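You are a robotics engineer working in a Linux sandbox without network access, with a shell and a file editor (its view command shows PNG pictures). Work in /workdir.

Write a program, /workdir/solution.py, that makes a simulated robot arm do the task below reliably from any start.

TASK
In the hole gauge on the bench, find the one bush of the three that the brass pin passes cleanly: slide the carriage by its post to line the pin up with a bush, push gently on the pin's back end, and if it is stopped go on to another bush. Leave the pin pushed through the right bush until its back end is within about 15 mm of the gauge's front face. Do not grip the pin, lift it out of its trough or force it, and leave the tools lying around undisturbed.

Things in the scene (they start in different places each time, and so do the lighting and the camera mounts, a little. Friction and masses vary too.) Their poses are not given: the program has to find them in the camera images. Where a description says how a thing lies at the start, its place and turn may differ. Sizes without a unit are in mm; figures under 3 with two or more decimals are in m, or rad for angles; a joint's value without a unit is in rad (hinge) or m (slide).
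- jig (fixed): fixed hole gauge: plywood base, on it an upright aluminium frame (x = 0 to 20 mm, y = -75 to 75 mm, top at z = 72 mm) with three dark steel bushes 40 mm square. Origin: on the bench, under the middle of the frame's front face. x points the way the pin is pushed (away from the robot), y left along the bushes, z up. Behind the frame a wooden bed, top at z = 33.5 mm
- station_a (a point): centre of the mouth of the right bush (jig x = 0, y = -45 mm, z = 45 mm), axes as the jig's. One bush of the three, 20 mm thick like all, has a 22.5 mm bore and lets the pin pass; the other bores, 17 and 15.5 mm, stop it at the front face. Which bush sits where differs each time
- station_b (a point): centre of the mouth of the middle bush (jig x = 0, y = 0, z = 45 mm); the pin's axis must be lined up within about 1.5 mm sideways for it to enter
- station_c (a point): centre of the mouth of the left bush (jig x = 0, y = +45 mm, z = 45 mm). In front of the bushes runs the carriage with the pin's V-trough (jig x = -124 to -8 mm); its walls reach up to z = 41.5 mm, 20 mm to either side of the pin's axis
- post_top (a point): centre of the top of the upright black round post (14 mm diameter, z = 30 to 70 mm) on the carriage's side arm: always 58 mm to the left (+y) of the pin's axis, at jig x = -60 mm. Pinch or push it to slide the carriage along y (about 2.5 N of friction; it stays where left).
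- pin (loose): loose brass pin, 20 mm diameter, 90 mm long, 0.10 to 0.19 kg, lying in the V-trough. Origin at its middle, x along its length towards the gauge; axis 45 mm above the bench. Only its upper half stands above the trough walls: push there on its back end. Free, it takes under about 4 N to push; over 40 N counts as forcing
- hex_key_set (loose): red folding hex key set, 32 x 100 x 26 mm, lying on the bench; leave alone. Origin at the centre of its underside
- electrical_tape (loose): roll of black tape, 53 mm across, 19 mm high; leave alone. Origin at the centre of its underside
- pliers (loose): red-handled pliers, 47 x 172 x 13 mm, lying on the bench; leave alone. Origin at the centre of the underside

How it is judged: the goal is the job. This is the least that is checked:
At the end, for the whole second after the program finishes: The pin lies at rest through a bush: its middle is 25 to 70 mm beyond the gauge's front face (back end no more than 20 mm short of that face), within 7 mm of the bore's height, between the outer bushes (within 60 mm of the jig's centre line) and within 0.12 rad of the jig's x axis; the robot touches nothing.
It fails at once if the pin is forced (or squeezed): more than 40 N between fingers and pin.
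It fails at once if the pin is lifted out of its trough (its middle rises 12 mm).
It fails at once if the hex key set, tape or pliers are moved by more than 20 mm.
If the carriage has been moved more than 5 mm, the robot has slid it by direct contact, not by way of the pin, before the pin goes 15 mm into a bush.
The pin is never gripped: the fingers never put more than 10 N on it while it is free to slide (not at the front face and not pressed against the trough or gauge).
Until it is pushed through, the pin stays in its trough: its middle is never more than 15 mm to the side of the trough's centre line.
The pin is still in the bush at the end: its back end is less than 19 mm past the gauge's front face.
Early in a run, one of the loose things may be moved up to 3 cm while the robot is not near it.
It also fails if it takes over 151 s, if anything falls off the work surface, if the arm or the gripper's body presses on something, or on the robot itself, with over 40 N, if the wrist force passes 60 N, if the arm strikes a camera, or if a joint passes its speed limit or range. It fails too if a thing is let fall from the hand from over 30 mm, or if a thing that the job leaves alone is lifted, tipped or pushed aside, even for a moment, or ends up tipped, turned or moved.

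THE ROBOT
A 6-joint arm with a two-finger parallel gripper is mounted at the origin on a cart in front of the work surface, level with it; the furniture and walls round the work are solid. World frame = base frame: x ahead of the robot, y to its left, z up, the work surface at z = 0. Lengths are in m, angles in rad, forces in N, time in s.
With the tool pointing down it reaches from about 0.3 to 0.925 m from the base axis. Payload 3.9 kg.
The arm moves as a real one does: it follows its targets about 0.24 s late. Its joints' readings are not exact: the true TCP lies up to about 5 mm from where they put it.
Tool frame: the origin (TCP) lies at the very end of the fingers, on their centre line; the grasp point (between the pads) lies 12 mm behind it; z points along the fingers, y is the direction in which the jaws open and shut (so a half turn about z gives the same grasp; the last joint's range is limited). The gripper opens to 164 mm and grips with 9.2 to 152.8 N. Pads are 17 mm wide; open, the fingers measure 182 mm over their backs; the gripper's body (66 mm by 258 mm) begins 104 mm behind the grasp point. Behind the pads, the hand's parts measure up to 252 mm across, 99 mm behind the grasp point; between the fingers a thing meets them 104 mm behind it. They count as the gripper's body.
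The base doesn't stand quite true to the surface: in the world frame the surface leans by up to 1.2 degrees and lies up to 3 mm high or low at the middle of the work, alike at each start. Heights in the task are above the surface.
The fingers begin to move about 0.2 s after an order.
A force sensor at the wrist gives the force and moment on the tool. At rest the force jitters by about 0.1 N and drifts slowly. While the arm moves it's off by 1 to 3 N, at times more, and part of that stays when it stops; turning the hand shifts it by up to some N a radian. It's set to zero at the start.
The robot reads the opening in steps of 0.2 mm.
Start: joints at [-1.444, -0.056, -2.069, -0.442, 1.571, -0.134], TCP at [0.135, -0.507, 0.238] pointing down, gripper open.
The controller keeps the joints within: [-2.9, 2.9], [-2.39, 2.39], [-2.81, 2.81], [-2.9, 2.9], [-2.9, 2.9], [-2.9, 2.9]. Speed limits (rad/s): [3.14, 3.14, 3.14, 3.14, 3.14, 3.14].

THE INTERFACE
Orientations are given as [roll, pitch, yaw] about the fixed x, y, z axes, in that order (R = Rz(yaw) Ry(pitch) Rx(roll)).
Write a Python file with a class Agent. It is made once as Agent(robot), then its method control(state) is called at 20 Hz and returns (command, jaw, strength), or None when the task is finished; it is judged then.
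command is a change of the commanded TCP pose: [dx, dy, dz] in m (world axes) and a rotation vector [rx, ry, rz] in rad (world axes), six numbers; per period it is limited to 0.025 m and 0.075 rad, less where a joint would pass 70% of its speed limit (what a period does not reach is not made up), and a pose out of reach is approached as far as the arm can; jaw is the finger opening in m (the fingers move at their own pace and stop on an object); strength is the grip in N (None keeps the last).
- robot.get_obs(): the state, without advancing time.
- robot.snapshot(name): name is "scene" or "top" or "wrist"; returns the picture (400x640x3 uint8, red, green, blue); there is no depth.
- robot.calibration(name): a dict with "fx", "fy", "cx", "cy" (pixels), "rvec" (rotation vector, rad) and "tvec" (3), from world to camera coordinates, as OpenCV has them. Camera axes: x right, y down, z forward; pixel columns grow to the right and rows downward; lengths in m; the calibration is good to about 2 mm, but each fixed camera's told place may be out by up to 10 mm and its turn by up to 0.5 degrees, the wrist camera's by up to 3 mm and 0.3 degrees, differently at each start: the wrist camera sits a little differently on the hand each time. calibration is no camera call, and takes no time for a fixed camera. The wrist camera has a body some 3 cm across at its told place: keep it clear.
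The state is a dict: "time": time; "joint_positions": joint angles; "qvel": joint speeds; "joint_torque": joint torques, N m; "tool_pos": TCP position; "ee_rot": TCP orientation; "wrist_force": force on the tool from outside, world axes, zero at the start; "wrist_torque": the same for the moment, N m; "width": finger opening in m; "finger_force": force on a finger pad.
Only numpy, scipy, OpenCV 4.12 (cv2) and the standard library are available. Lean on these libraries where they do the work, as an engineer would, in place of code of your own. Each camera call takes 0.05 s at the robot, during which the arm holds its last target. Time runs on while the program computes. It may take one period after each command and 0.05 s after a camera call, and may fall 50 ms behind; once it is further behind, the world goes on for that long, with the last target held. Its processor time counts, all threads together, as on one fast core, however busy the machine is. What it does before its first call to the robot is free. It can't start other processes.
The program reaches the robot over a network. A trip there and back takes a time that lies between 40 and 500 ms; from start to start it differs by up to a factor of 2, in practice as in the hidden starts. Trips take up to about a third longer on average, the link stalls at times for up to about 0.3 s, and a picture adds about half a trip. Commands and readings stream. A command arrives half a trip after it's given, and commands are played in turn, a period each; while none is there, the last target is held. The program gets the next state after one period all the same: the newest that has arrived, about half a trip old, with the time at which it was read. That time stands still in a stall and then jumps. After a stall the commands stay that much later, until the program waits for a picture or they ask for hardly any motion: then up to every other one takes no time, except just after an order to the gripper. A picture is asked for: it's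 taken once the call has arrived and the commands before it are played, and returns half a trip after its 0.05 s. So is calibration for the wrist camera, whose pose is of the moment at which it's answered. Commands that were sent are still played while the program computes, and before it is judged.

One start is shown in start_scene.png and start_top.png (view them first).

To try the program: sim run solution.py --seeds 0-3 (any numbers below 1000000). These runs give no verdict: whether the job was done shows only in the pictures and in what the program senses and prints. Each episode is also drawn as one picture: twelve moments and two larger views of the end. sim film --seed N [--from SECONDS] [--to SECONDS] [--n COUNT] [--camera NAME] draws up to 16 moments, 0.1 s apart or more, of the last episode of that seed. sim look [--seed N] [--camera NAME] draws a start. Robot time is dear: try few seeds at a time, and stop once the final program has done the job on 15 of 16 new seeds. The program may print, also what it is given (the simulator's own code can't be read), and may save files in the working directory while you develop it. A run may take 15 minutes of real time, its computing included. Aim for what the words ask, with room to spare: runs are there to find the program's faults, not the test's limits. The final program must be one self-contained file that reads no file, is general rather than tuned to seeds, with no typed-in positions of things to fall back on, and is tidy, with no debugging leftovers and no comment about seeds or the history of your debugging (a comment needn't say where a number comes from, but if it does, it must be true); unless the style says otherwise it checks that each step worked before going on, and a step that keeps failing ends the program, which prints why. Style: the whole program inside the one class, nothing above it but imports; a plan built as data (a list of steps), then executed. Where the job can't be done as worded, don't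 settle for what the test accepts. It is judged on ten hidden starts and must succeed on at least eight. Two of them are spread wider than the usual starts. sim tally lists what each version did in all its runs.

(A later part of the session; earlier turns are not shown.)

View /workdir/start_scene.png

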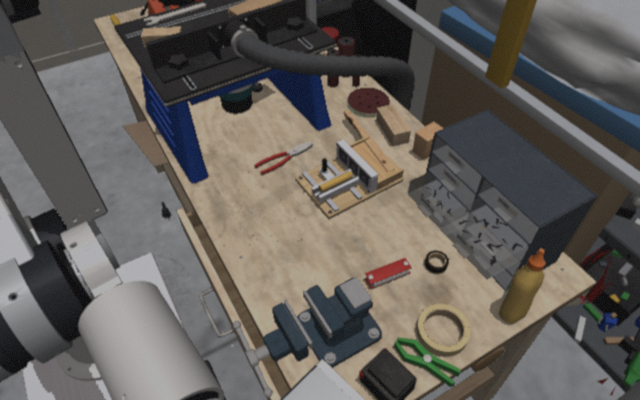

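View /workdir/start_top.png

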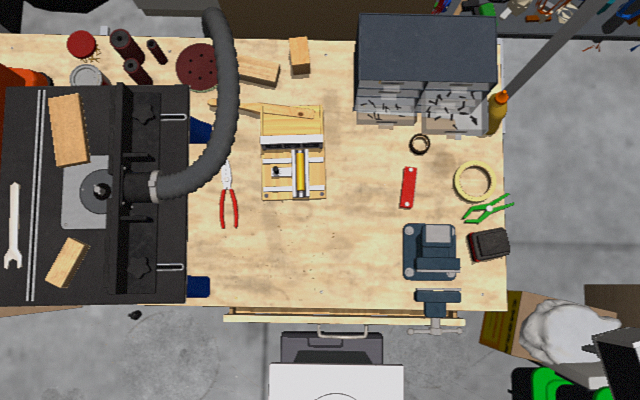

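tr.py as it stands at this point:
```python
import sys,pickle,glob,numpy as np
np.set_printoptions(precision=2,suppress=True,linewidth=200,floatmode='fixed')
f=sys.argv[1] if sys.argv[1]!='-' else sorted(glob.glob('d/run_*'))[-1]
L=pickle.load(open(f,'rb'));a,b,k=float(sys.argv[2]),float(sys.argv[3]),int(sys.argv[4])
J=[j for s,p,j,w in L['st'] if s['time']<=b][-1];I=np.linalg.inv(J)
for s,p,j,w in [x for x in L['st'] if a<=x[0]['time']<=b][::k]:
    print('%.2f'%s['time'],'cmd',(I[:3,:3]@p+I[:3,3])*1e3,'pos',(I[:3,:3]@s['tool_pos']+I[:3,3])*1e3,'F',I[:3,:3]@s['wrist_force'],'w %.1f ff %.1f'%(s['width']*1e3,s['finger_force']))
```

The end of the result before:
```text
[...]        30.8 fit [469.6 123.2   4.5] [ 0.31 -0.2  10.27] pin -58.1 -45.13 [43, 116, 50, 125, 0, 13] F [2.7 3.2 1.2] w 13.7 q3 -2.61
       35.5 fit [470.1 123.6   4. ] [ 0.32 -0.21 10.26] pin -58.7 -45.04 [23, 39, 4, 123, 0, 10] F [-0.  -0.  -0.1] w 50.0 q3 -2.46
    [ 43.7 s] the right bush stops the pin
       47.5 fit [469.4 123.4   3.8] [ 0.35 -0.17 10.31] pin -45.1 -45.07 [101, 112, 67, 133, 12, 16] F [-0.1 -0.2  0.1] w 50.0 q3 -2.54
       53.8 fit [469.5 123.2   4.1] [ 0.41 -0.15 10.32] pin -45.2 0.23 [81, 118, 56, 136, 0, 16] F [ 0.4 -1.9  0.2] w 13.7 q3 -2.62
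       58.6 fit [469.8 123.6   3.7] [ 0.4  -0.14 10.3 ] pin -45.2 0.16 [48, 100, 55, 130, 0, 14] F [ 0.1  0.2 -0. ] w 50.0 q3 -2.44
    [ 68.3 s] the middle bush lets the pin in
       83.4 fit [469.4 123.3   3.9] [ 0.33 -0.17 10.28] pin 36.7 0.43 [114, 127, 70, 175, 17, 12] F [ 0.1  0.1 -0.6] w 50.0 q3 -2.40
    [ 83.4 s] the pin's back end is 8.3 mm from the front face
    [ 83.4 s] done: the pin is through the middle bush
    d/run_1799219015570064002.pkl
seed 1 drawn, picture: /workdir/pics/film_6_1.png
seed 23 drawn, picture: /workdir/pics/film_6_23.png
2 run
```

```bash
cd /workdir; python3 tr.py d/run_1799218990641715279.pkl 24.5 34 4; echo; python3 tr.py - 38 44 3; echo;  python3 tr.py - 62 81 5
```

View /workdir/pics/film_6_23.png

```text
24.53 cmd [-60.41  45.76  50.47] pos [-60.40  45.77  50.48] F [-0.12  0.07 -0.05] w 50.0 ff 0.0
24.73 cmd [-60.41  45.76  50.47] pos [-60.42  45.77  50.45] F [ 0.24  0.10 -0.16] w 50.0 ff 0.0
24.93 cmd [-60.41  45.76  50.47] pos [-60.43  45.78  50.45] F [-0.07  0.13 -0.30] w 45.8 ff 0.0
25.13 cmd [-60.41  45.76  50.47] pos [-60.42  45.76  50.45] F [-0.12  0.23 -0.15] w 16.7 ff 0.0
25.33 cmd [-60.41  45.76  50.47] pos [-60.81  45.82  50.21] F [-9.89 -0.78 13.04] w 13.9 ff 9.2
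25.53 cmd [-61.01  44.65  50.48] pos [-60.81  45.83  50.22] F [-9.81 -0.72 12.92] w 13.9 ff 9.2
25.73 cmd [-61.01  37.10  50.49] pos [-60.82  45.82  50.21] F [-9.96 -0.75 13.05] w 13.9 ff 9.2
25.91 cmd [-61.00  26.57  50.51] pos [-60.81  45.83  50.22] F [-10.04  -0.74  12.91] w 13.9 ff 9.2
26.12 cmd [-60.97  17.83  50.50] pos [-60.83  45.73  50.24] F [-7.56  2.99 10.47] w 13.9 ff 9.2
26.32 cmd [-60.88  15.32  50.43] pos [-60.88  41.16  50.23] F [-0.56  3.23  8.05] w 13.9 ff 9.2
26.52 cmd [-60.87  15.32  50.36] pos [-60.89  32.76  50.21] F [0.75 2.80 6.11] w 13.9 ff 9.2
26.70 cmd [-60.85  15.32  50.34] pos [-60.86  24.93  50.21] F [0.47 2.76 5.94] w 13.9 ff 9.2
26.80 cmd [-60.85  15.32  50.34] pos [-60.85  21.33  50.20] F [0.01 2.11 6.77] w 13.9 ff 9.2
27.12 cmd [-60.89  15.32  50.33] pos [-60.85  17.26  50.15] F [-1.91  2.22  8.72] w 13.9 ff 9.2
27.33 cmd [-60.88  15.32  50.34] pos [-60.84  16.91  50.16] F [-2.09  2.30  8.82] w 13.9 ff 9.2
27.53 cmd [-60.88  15.32  50.34] pos [-60.83  16.84  50.16] F [-2.18  2.72  8.74] w 13.9 ff 9.2
27.73 cmd [-60.88  15.32  50.34] pos [-60.84  16.83  50.16] F [-2.26  2.40  8.72] w 13.9 ff 9.2
27.93 cmd [-60.88  15.32  50.34] pos [-60.84  16.83  50.16] F [-2.01  2.55  8.82] w 13.9 ff 9.2
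28.13 cmd [-60.87  15.32  50.34] pos [-60.83  16.83  50.17] F [-2.10  2.36  8.80] w 13.9 ff 9.2
28.32 cmd [-60.88  15.32  50.34] pos [-60.84  16.83  50.15] F [-1.98  2.30  8.93] w 13.9 ff 9.2
28.52 cmd [-60.87  15.32  50.35] pos [-60.83  16.84  50.17] F [-2.14  2.20  8.94] w 13.9 ff 9.2
28.70 cmd [-60.89  15.32  50.32] pos [-60.85  16.83  50.14] F [-2.05  2.26  8.67] w 13.9 ff 9.2
28.93 cmd [-60.87  15.32  50.34] pos [-60.83  16.82  50.16] F [-1.95  2.33  8.94] w 13.9 ff 9.2
29.10 cmd [-60.88  15.32  50.34] pos [-60.84  16.83  50.16] F [-2.23  2.48  8.70] w 13.9 ff 9.2
29.97 cmd [-60.89  16.39  50.34] pos [-60.85  16.82  50.16] F [-2.09  2.46  8.99] w 13.9 ff 9.2
30.18 cmd [-60.88  15.59  50.34] pos [-60.84  16.82  50.17] F [-2.30  2.49  8.50] w 13.9 ff 9.2
30.38 cmd [-60.87  15.59  50.35] pos [-60.83  16.84  50.17] F [-1.97  2.47  8.95] w 13.9 ff 9.2
30.57 cmd [-60.88  15.59  50.33] pos [-60.84  16.82  50.15] F [-2.18  2.34  8.77] w 13.9 ff 9.2
30.77 cmd [-60.89  15.59  50.33] pos [-60.84  16.83  50.15] F [-2.19  2.48  8.78] w 13.9 ff 9.2
30.98 cmd [-60.88  15.59  50.34] pos [-60.83  16.83  50.16] F [-2.06  2.51  8.70] w 13.9 ff 9.2
31.18 cmd [-60.89  15.59  50.31] pos [-60.85  16.82  50.14] F [-1.98  2.49  8.80] w 13.9 ff 9.2
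31.37 cmd [-60.89  15.59  50.33] pos [-60.84  16.82  50.15] F [-2.00  2.72  8.77] w 13.9 ff 9.2
31.57 cmd [-60.89  15.59  50.33] pos [-60.84  16.82  50.15] F [-2.14  2.33  8.57] w 13.9 ff 9.2
31.77 cmd [-60.88  15.59  50.33] pos [-60.84  16.82  50.15] F [-1.96  2.33  8.74] w 13.9 ff 9.2
31.95 cmd [-60.87  15.59  50.34] pos [-60.82  16.82  50.17] F [-2.23  2.42  8.84] w 13.9 ff 9.2
32.17 cmd [-60.89  15.59  50.33] pos [-60.84  16.83  50.16] F [-2.17  2.56  8.74] w 13.9 ff 9.2
32.38 cmd [-60.87  15.59  50.34] pos [-60.83  16.84  50.17] F [-2.16  2.45  8.77] w 13.9 ff 9.2
32.58 cmd [-60.86  15.59  50.34] pos [-60.82  16.81  50.16] F [-1.95  2.47  8.89] w 13.9 ff 9.2
32.77 cmd [-60.89  15.59  50.34] pos [-60.84  16.82  50.16] F [-2.30  2.64  8.81] w 13.9 ff 9.2
32.98 cmd [-60.88  15.59  50.33] pos [-60.84  16.82  50.15] F [-2.22  2.48  8.91] w 13.9 ff 9.2
33.88 cmd [-60.89  16.39  50.34] pos [-60.83  16.84  50.16] F [-2.56  2.33  8.64] w 13.9 ff 9.2

38.02 cmd [-124.65  -45.04   47.50] pos [-124.60  -45.22   53.38] F [-0.14 -0.27 -0.88] w 10.1 ff 0.0
38.18 cmd [-124.65  -45.04   47.50] pos [-124.63  -45.18   49.42] F [-0.22  0.09 -0.19] w 10.1 ff 0.0
38.28 cmd [-124.65  -45.04   47.50] pos [-124.60  -45.16   48.44] F [ 0.03  0.07 -0.24] w 10.1 ff 0.0
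38.48 cmd [-124.65  -45.04   47.50] pos [-124.61  -45.16   47.74] F [-0.04  0.05 -0.04] w 10.1 ff 0.0
38.61 cmd [-124.65  -45.04   47.50] pos [-124.61  -45.16   47.61] F [-0.08 -0.02  0.12] w 10.1 ff 0.0
38.76 cmd [-122.85  -45.04   47.50] pos [-124.63  -45.16   47.55] F [-0.06  0.19  0.07] w 10.1 ff 0.0
38.92 cmd [-121.05  -45.04   47.50] pos [-124.66  -45.11   47.50] F [-0.10  0.11 -0.14] w 10.1 ff 0.0
39.08 cmd [-119.25  -45.04   47.50] pos [-124.66  -45.07   47.49] F [-0.05  0.17  0.03] w 10.1 ff 0.0
39.20 cmd [-118.65  -45.04   47.50] pos [-124.66  -45.07   47.49] F [-0.05  0.22  0.09] w 10.1 ff 0.0
39.37 cmd [-118.65  -45.04   47.50] pos [-124.95  -44.91   47.00] F [-0.67  0.54 -0.36] w 10.1 ff 0.0
39.51 cmd [-117.60  -45.04   47.50] pos [-123.49  -44.91   47.09] F [-0.30  0.18 -0.08] w 10.1 ff 0.0
39.67 cmd [-115.80  -45.04   47.50] pos [-121.03  -45.04   47.42] F [-0.05  0.32 -0.41] w 10.1 ff 0.0
39.73 cmd [-114.27  -45.04   47.50] pos [-120.27  -45.06   47.48] F [-0.16  0.32  0.19] w 10.1 ff 0.0
39.73 cmd [-114.27  -45.04   47.50] pos [-120.27  -45.06   47.48] F [-0.16  0.32  0.19] w 10.1 ff 0.0
40.13 cmd [-112.62  -45.04   47.50] pos [-118.62  -45.05   47.46] F [-0.35 -0.05 -0.29] w 10.1 ff 0.1
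40.27 cmd [-112.36  -45.04   47.50] pos [-118.36  -45.04   47.48] F [-0.46 -0.09 -0.26] w 10.1 ff 0.1
40.42 cmd [-111.83  -45.04   47.50] pos [-117.83  -45.03   47.47] F [-0.53 -0.03 -0.33] w 10.1 ff 0.1
40.56 cmd [-110.68  -45.04   47.50] pos [-116.68  -45.04   47.49] F [-0.54  0.09 -0.01] w 10.1 ff 0.1
40.72 cmd [-109.22  -45.04   47.50] pos [-115.22  -45.05   47.49] F [-0.45  0.20  0.15] w 10.1 ff 0.1
40.88 cmd [-107.85  -45.04   47.50] pos [-113.85  -45.04   47.48] F [-0.64  0.20 -0.18] w 10.1 ff 0.1
41.01 cmd [-107.00  -45.04   47.50] pos [-112.92  -45.05   47.48] F [-0.68  0.01 -0.35] w 10.1 ff 0.2
41.16 cmd [-107.00  -45.04   47.50] pos [-112.05  -45.04   47.48] F [-0.32  0.06 -0.20] w 10.1 ff 0.2
41.32 cmd [-107.00  -45.04   47.50] pos [-110.87  -45.04   47.48] F [-0.75  0.08  0.32] w 10.1 ff 0.2
41.48 cmd [-107.00  -45.04   47.50] pos [-109.41  -45.03   47.48] F [-0.50  0.25  0.10] w 10.1 ff 0.2
41.62 cmd [-107.00  -45.04   47.50] pos [-108.26  -45.04   47.48] F [-0.55 -0.06  0.15] w 10.1 ff 0.2
41.76 cmd [-106.80  -45.04   47.50] pos [-107.48  -45.05   47.48] F [-0.54  0.18 -0.22] w 10.1 ff 0.2
41.92 cmd [-106.20  -45.04   47.50] pos [-107.15  -45.05   47.48] F [-0.66  0.20 -0.24] w 10.1 ff 0.2
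42.08 cmd [-106.07  -45.04   47.50] pos [-107.07  -45.05   47.48] F [-0.66 -0.09 -0.18] w 10.1 ff 0.2
42.22 cmd [-106.02  -45.04   47.50] pos [-107.02  -45.05   47.48] F [-0.64  0.26  0.00] w 10.1 ff 0.2
42.36 cmd [-105.98  -45.04   47.50] pos [-106.98  -45.06   47.48] F [-0.52  0.48  0.06] w 10.1 ff 0.2
42.53 cmd [-105.76  -45.04   47.50] pos [-106.76  -45.05   47.42] F [-1.38  0.25  0.78] w 10.1 ff 0.8
42.67 cmd [-105.62  -45.04   47.50] pos [-106.62  -45.02   47.33] F [-3.42 -0.12  1.60] w 10.1 ff 1.8
42.82 cmd [-105.54  -45.04   47.50] pos [-106.54  -45.03   47.30] F [-4.89  0.13  2.36] w 10.1 ff 2.5
42.98 cmd [-111.50  -45.03   47.29] pos [-106.49  -45.02   47.27] F [-5.88 -0.09  3.09] w 9.8 ff 3.1
43.13 cmd [-111.50  -45.03   47.29] pos [-106.43  -45.02   47.25] F [-6.35 -0.11  3.68] w 9.8 ff 3.6
43.28 cmd [-111.50  -45.03   47.29] pos [-106.38  -45.01   47.20] F [-7.43 -0.25  4.74] w 9.8 ff 4.2
43.43 cmd [-111.50  -45.03   47.29] pos [-106.37  -45.02   47.17] F [-8.15 -0.37  5.03] w 9.8 ff 4.6
43.57 cmd [-111.50  -45.03   47.29] pos [-107.46  -44.78   47.58] F [-0.14  0.51  0.09] w 10.1 ff 0.0
43.73 cmd [-111.49  -45.02   48.82] pos [-110.03  -44.64   47.37] F [-0.08  0.05 -0.04] w 10.1 ff 0.0
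43.88 cmd [-111.43  -44.93   65.93] pos [-110.92  -44.77   47.33] F [-0.14  0.13 -0.33] w 10.1 ff 0.0

62.04 cmd [-107.02    0.16   47.50] pos [-111.23    0.14   47.49] F [ 0.06  0.12 -0.07] w 10.1 ff 0.0
62.30 cmd [-107.00    0.16   47.50] pos [-111.22    0.14   47.49] F [ 0.10  0.02 -0.36] w 10.1 ff 0.0
62.57 cmd [-107.00    0.16   47.50] pos [-110.79    0.30   46.98] F [-0.19  0.22 -0.02] w 10.1 ff 0.0
62.80 cmd [-107.00    0.16   47.50] pos [-107.84    0.16   47.42] F [-0.14 -0.20  0.00] w 10.1 ff 0.0
63.07 cmd [-106.10    0.16   47.50] pos [-107.10    0.15   47.48] F [-0.14  0.47 -0.45] w 10.1 ff 0.0
63.30 cmd [-106.03    0.16   47.50] pos [-107.03    0.15   47.47] F [-0.33  0.09 -0.54] w 10.1 ff 0.1
63.55 cmd [-105.95    0.16   47.50] pos [-106.95    0.15   47.46] F [-0.61  0.13 -0.35] w 10.1 ff 0.2
63.80 cmd [-105.35    0.16   47.50] pos [-106.35    0.16   47.46] F [-0.79  0.01 -0.07] w 10.1 ff 0.1
64.07 cmd [-105.06    0.16   47.50] pos [-106.06    0.15   47.48] F [-0.70 -0.25 -0.22] w 10.1 ff 0.1
64.32 cmd [-104.84    0.16   47.50] pos [-105.84    0.15   47.48] F [-0.73 -0.09 -0.12] w 10.1 ff 0.1
64.54 cmd [-104.42    0.16   47.50] pos [-105.42    0.17   47.47] F [-0.44  0.22 -0.30] w 10.1 ff 0.1
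64.81 cmd [-104.12    0.16   47.50] pos [-105.12    0.16   47.48] F [-0.38  0.04 -0.00] w 10.1 ff 0.1
65.04 cmd [-103.88    0.16   47.50] pos [-104.88    0.15   47.48] F [-0.69  0.08 -0.16] w 10.1 ff 0.1
65.31 cmd [-103.44    0.16   47.50] pos [-104.44    0.16   47.48] F [-0.51 -0.18 -0.01] w 10.1 ff 0.1
65.57 cmd [-103.13    0.16   47.50] pos [-104.13    0.15   47.49] F [-0.46  0.02 -0.42] w 10.1 ff 0.2
65.80 cmd [-102.90    0.16   47.50] pos [-103.90    0.14   47.48] F [-0.39  0.26 -0.14] w 10.1 ff 0.2
66.02 cmd [-102.54    0.16   47.50] pos [-103.54    0.13   47.49] F [-0.31  0.13 -0.21] w 10.1 ff 0.2
66.30 cmd [-102.18    0.16   47.50] pos [-103.18    0.14   47.49] F [-0.60 -0.04 -0.15] w 10.1 ff 0.2
66.57 cmd [-101.90    0.16   47.50] pos [-102.90    0.15   47.46] F [-0.47  0.30 -0.06] w 10.1 ff 0.2
66.82 cmd [-101.53    0.16   47.50] pos [-102.53    0.16   47.48] F [-0.66 -0.06 -0.46] w 10.1 ff 0.2
67.05 cmd [-101.24    0.16   47.50] pos [-102.24    0.15   47.47] F [-0.49  0.12 -0.19] w 10.1 ff 0.2
67.32 cmd [-100.90    0.16   47.50] pos [-101.90    0.16   47.47] F [-0.47  0.10 -0.46] w 10.1 ff 0.2
67.57 cmd [-100.56    0.16   47.50] pos [-101.56    0.15   47.48] F [-0.42  0.26 -0.54] w 10.1 ff 0.2
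67.81 cmd [-100.27    0.16   47.50] pos [-101.27    0.15   47.47] F [-0.29  0.04 -0.44] w 10.1 ff 0.2
68.04 cmd [-100.00    0.16   47.50] pos [-100.94    0.15   47.48] F [-0.48  0.20 -0.41] w 10.1 ff 0.2
68.30 cmd [-99.40   0.16  47.50] pos [-100.58    0.16   47.48] F [-0.65  0.36 -0.20] w 10.1 ff 0.2
68.57 cmd [-96.40   0.16  47.50] pos [-100.25    0.15   47.48] F [-0.61  0.21 -0.58] w 10.1 ff 0.2
68.80 cmd [-94.07   0.16  47.50] pos [-100.07    0.16   47.47] F [-0.69  0.31 -0.19] w 10.1 ff 0.2
69.07 cmd [-93.31   0.16  47.50] pos [-99.31   0.31  47.37] F [-0.63 -0.02 -0.00] w 10.1 ff 0.3
69.31 cmd [-90.79   0.16  47.50] pos [-96.44   0.54  47.54] F [-0.60  0.09 -0.34] w 10.1 ff 0.1
69.53 cmd [-88.34   0.16  47.50] pos [-94.34   0.27  47.65] F [-0.32  0.29 -0.28] w 10.1 ff 0.1
69.82 cmd [-86.71   0.16  47.50] pos [-92.71   0.09  47.73] F [-0.47  0.68 -0.68] w 10.1 ff 0.1
70.07 cmd [-84.58   0.16  47.50] pos [-90.58   0.10  47.58] F [-0.24  0.20 -0.58] w 10.1 ff 0.2
70.29 cmd [-82.75   0.16  47.50] pos [-88.75   0.14  47.51] F [-0.52 -0.09 -0.05] w 10.1 ff 0.2
70.53 cmd [-81.14   0.16  47.50] pos [-87.14   0.16  47.48] F [-0.37 -0.32 -0.17] w 10.1 ff 0.1
70.82 cmd [-78.86   0.16  47.50] pos [-84.86   0.14  47.47] F [-0.66 -0.07 -0.41] w 10.1 ff 0.1
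71.06 cmd [-77.05   0.16  47.50] pos [-83.05   0.15  47.48] F [-0.75  0.23 -0.33] w 10.1 ff 0.1
71.32 cmd [-75.23   0.16  47.50] pos [-81.23   0.16  47.48] F [-0.46 -0.25 -0.37] w 10.1 ff 0.1
71.53 cmd [-73.46   0.16  47.50] pos [-79.46   0.15  47.48] F [-0.31 -0.28 -0.66] w 10.1 ff 0.1
71.82 cmd [-71.31   0.16  47.50] pos [-77.31   0.14  47.48] F [-0.61 -0.03 -0.47] w 10.1 ff 0.1
72.07 cmd [-69.47   0.16  47.50] pos [-75.47   0.15  47.48] F [-0.40 -0.01 -0.34] w 10.1 ff 0.2
72.31 cmd [-67.65   0.16  47.50] pos [-73.65   0.15  47.48] F [-0.49  0.42 -0.25] w 10.1 ff 0.2
72.55 cmd [-65.83   0.16  47.50] pos [-71.83   0.16  47.47] F [-0.50 -0.03 -0.04] w 10.1 ff 0.2
72.81 cmd [-63.91   0.16  47.50] pos [-69.91   0.15  47.48] F [-0.42  0.07 -0.17] w 10.1 ff 0.2
73.07 cmd [-62.09   0.16  47.50] pos [-67.96   0.16  47.46] F [-0.37  0.09 -0.31] w 10.1 ff 0.2
73.29 cmd [-60.27   0.16  47.50] pos [-66.27   0.16  47.48] F [-0.47 -0.03 -0.24] w 10.1 ff 0.2
73.55 cmd [-58.38   0.16  47.50] pos [-64.38   0.15  47.49] F [-0.44 -0.29 -0.04] w 10.1 ff 0.2
73.79 cmd [-56.25   0.16  47.50] pos [-62.25   0.16  47.49] F [-0.39  0.28 -0.22] w 10.1 ff 0.2
74.05 cmd [-54.23   0.16  47.50] pos [-60.23   0.14  47.46] F [-0.25  0.06 -0.60] w 10.1 ff 0.1
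74.30 cmd [-52.34   0.16  47.50] pos [-58.34   0.17  47.46] F [-0.57 -0.10 -0.70] w 10.1 ff 0.1
74.49 cmd [-50.78   0.16  47.50] pos [-56.78   0.15  47.47] F [-0.34  0.05 -0.76] w 10.1 ff 0.1
74.81 cmd [-48.30   0.16  47.50] pos [-54.24   0.16  47.48] F [-0.17 -0.23 -0.19] w 10.1 ff 0.1
75.06 cmd [-46.38   0.16  47.50] pos [-52.38   0.16  47.47] F [-0.62 -0.04 -0.28] w 10.1 ff 0.1
75.31 cmd [-44.65   0.16  47.50] pos [-50.65   0.15  47.49] F [-0.51 -0.11 -0.37] w 10.1 ff 0.1
75.53 cmd [-42.81   0.16  47.50] pos [-48.81   0.15  47.48] F [-0.46 -0.07 -0.48] w 10.1 ff 0.1
75.81 cmd [-40.57   0.16  47.50] pos [-46.57   0.14  47.48] F [ 0.07  0.16 -0.41] w 10.1 ff 0.1
76.06 cmd [-38.75   0.16  47.50] pos [-44.75   0.16  47.47] F [-0.38 -0.01 -0.81] w 10.1 ff 0.1
76.27 cmd [-37.16   0.16  47.50] pos [-43.16   0.15  47.49] F [-0.26  0.07 -0.29] w 10.1 ff 0.1
76.56 cmd [-34.96   0.16  47.50] pos [-40.96   0.14  47.47] F [-0.37 -0.15 -0.19] w 10.1 ff 0.1
76.82 cmd [-32.91   0.16  47.50] pos [-38.91   0.16  47.48] F [-0.37 -0.01 -0.23] w 10.1 ff 0.1
77.01 cmd [-31.32   0.16  47.50] pos [-37.32   0.15  47.47] F [-0.57  0.11 -0.16] w 10.1 ff 0.1
77.27 cmd [-29.22   0.16  47.50] pos [-35.22   0.17  47.45] F [-0.23 -0.23 -0.16] w 10.1 ff 0.1
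77.56 cmd [-27.03   0.16  47.50] pos [-33.03   0.16  47.44] F [-0.28  0.10 -0.54] w 10.1 ff 0.1
77.79 cmd [-25.38   0.16  47.50] pos [-31.38   0.17  47.42] F [-0.53 -0.01 -0.16] w 10.1 ff 0.1
78.04 cmd [-23.46   0.16  47.50] pos [-29.46   0.18  47.37] F [-0.39 -0.12 -0.38] w 10.1 ff 0.1
78.31 cmd [-22.00   0.16  47.50] pos [-27.48   0.19  47.33] F [-0.39 -0.08 -0.45] w 10.1 ff 0.1
78.50 cmd [-22.00   0.16  47.50] pos [-26.21   0.20  47.31] F [-0.50 -0.09 -0.42] w 10.1 ff 0.1
78.81 cmd [-22.00   0.16  47.50] pos [-23.95   0.22  47.28] F [-0.29  0.28 -0.44] w 10.1 ff 0.1
79.07 cmd [-27.54   0.17  47.44] pos [-22.40   0.16  47.43] F [-0.24  0.09 -0.33] w 10.1 ff 0.1
79.29 cmd [-27.54   0.17  47.44] pos [-22.10   0.16  47.47] F [-0.27 -0.03 -0.44] w 10.1 ff 0.1
79.53 cmd [-27.54   0.17  47.44] pos [-22.02   0.16  47.48] F [-0.59  0.11 -0.63] w 10.1 ff 0.1
79.82 cmd [-27.54   0.18  48.97] pos [-25.91   0.12  47.41] F [-0.44 -0.07 -0.16] w 10.1 ff 0.0
80.07 cmd [-27.46   0.40  80.45] pos [-27.22   0.17  47.44] F [-0.07 -0.11 -0.51] w 10.1 ff 0.0
80.32 cmd [-27.43   0.48  92.00] pos [-27.47   0.21  47.45] F [-0.20 -0.21 -0.36] w 10.1 ff 0.0
80.57 cmd [-27.43   0.48  92.00] pos [-28.51   0.42  53.63] F [-0.05  0.45 -1.19] w 10.1 ff 0.0
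80.82 cmd [-27.43   0.48  92.00] pos [-27.47   0.42  78.56] F [ 0.17 -0.31  0.92] w 10.1 ff 0.0
```

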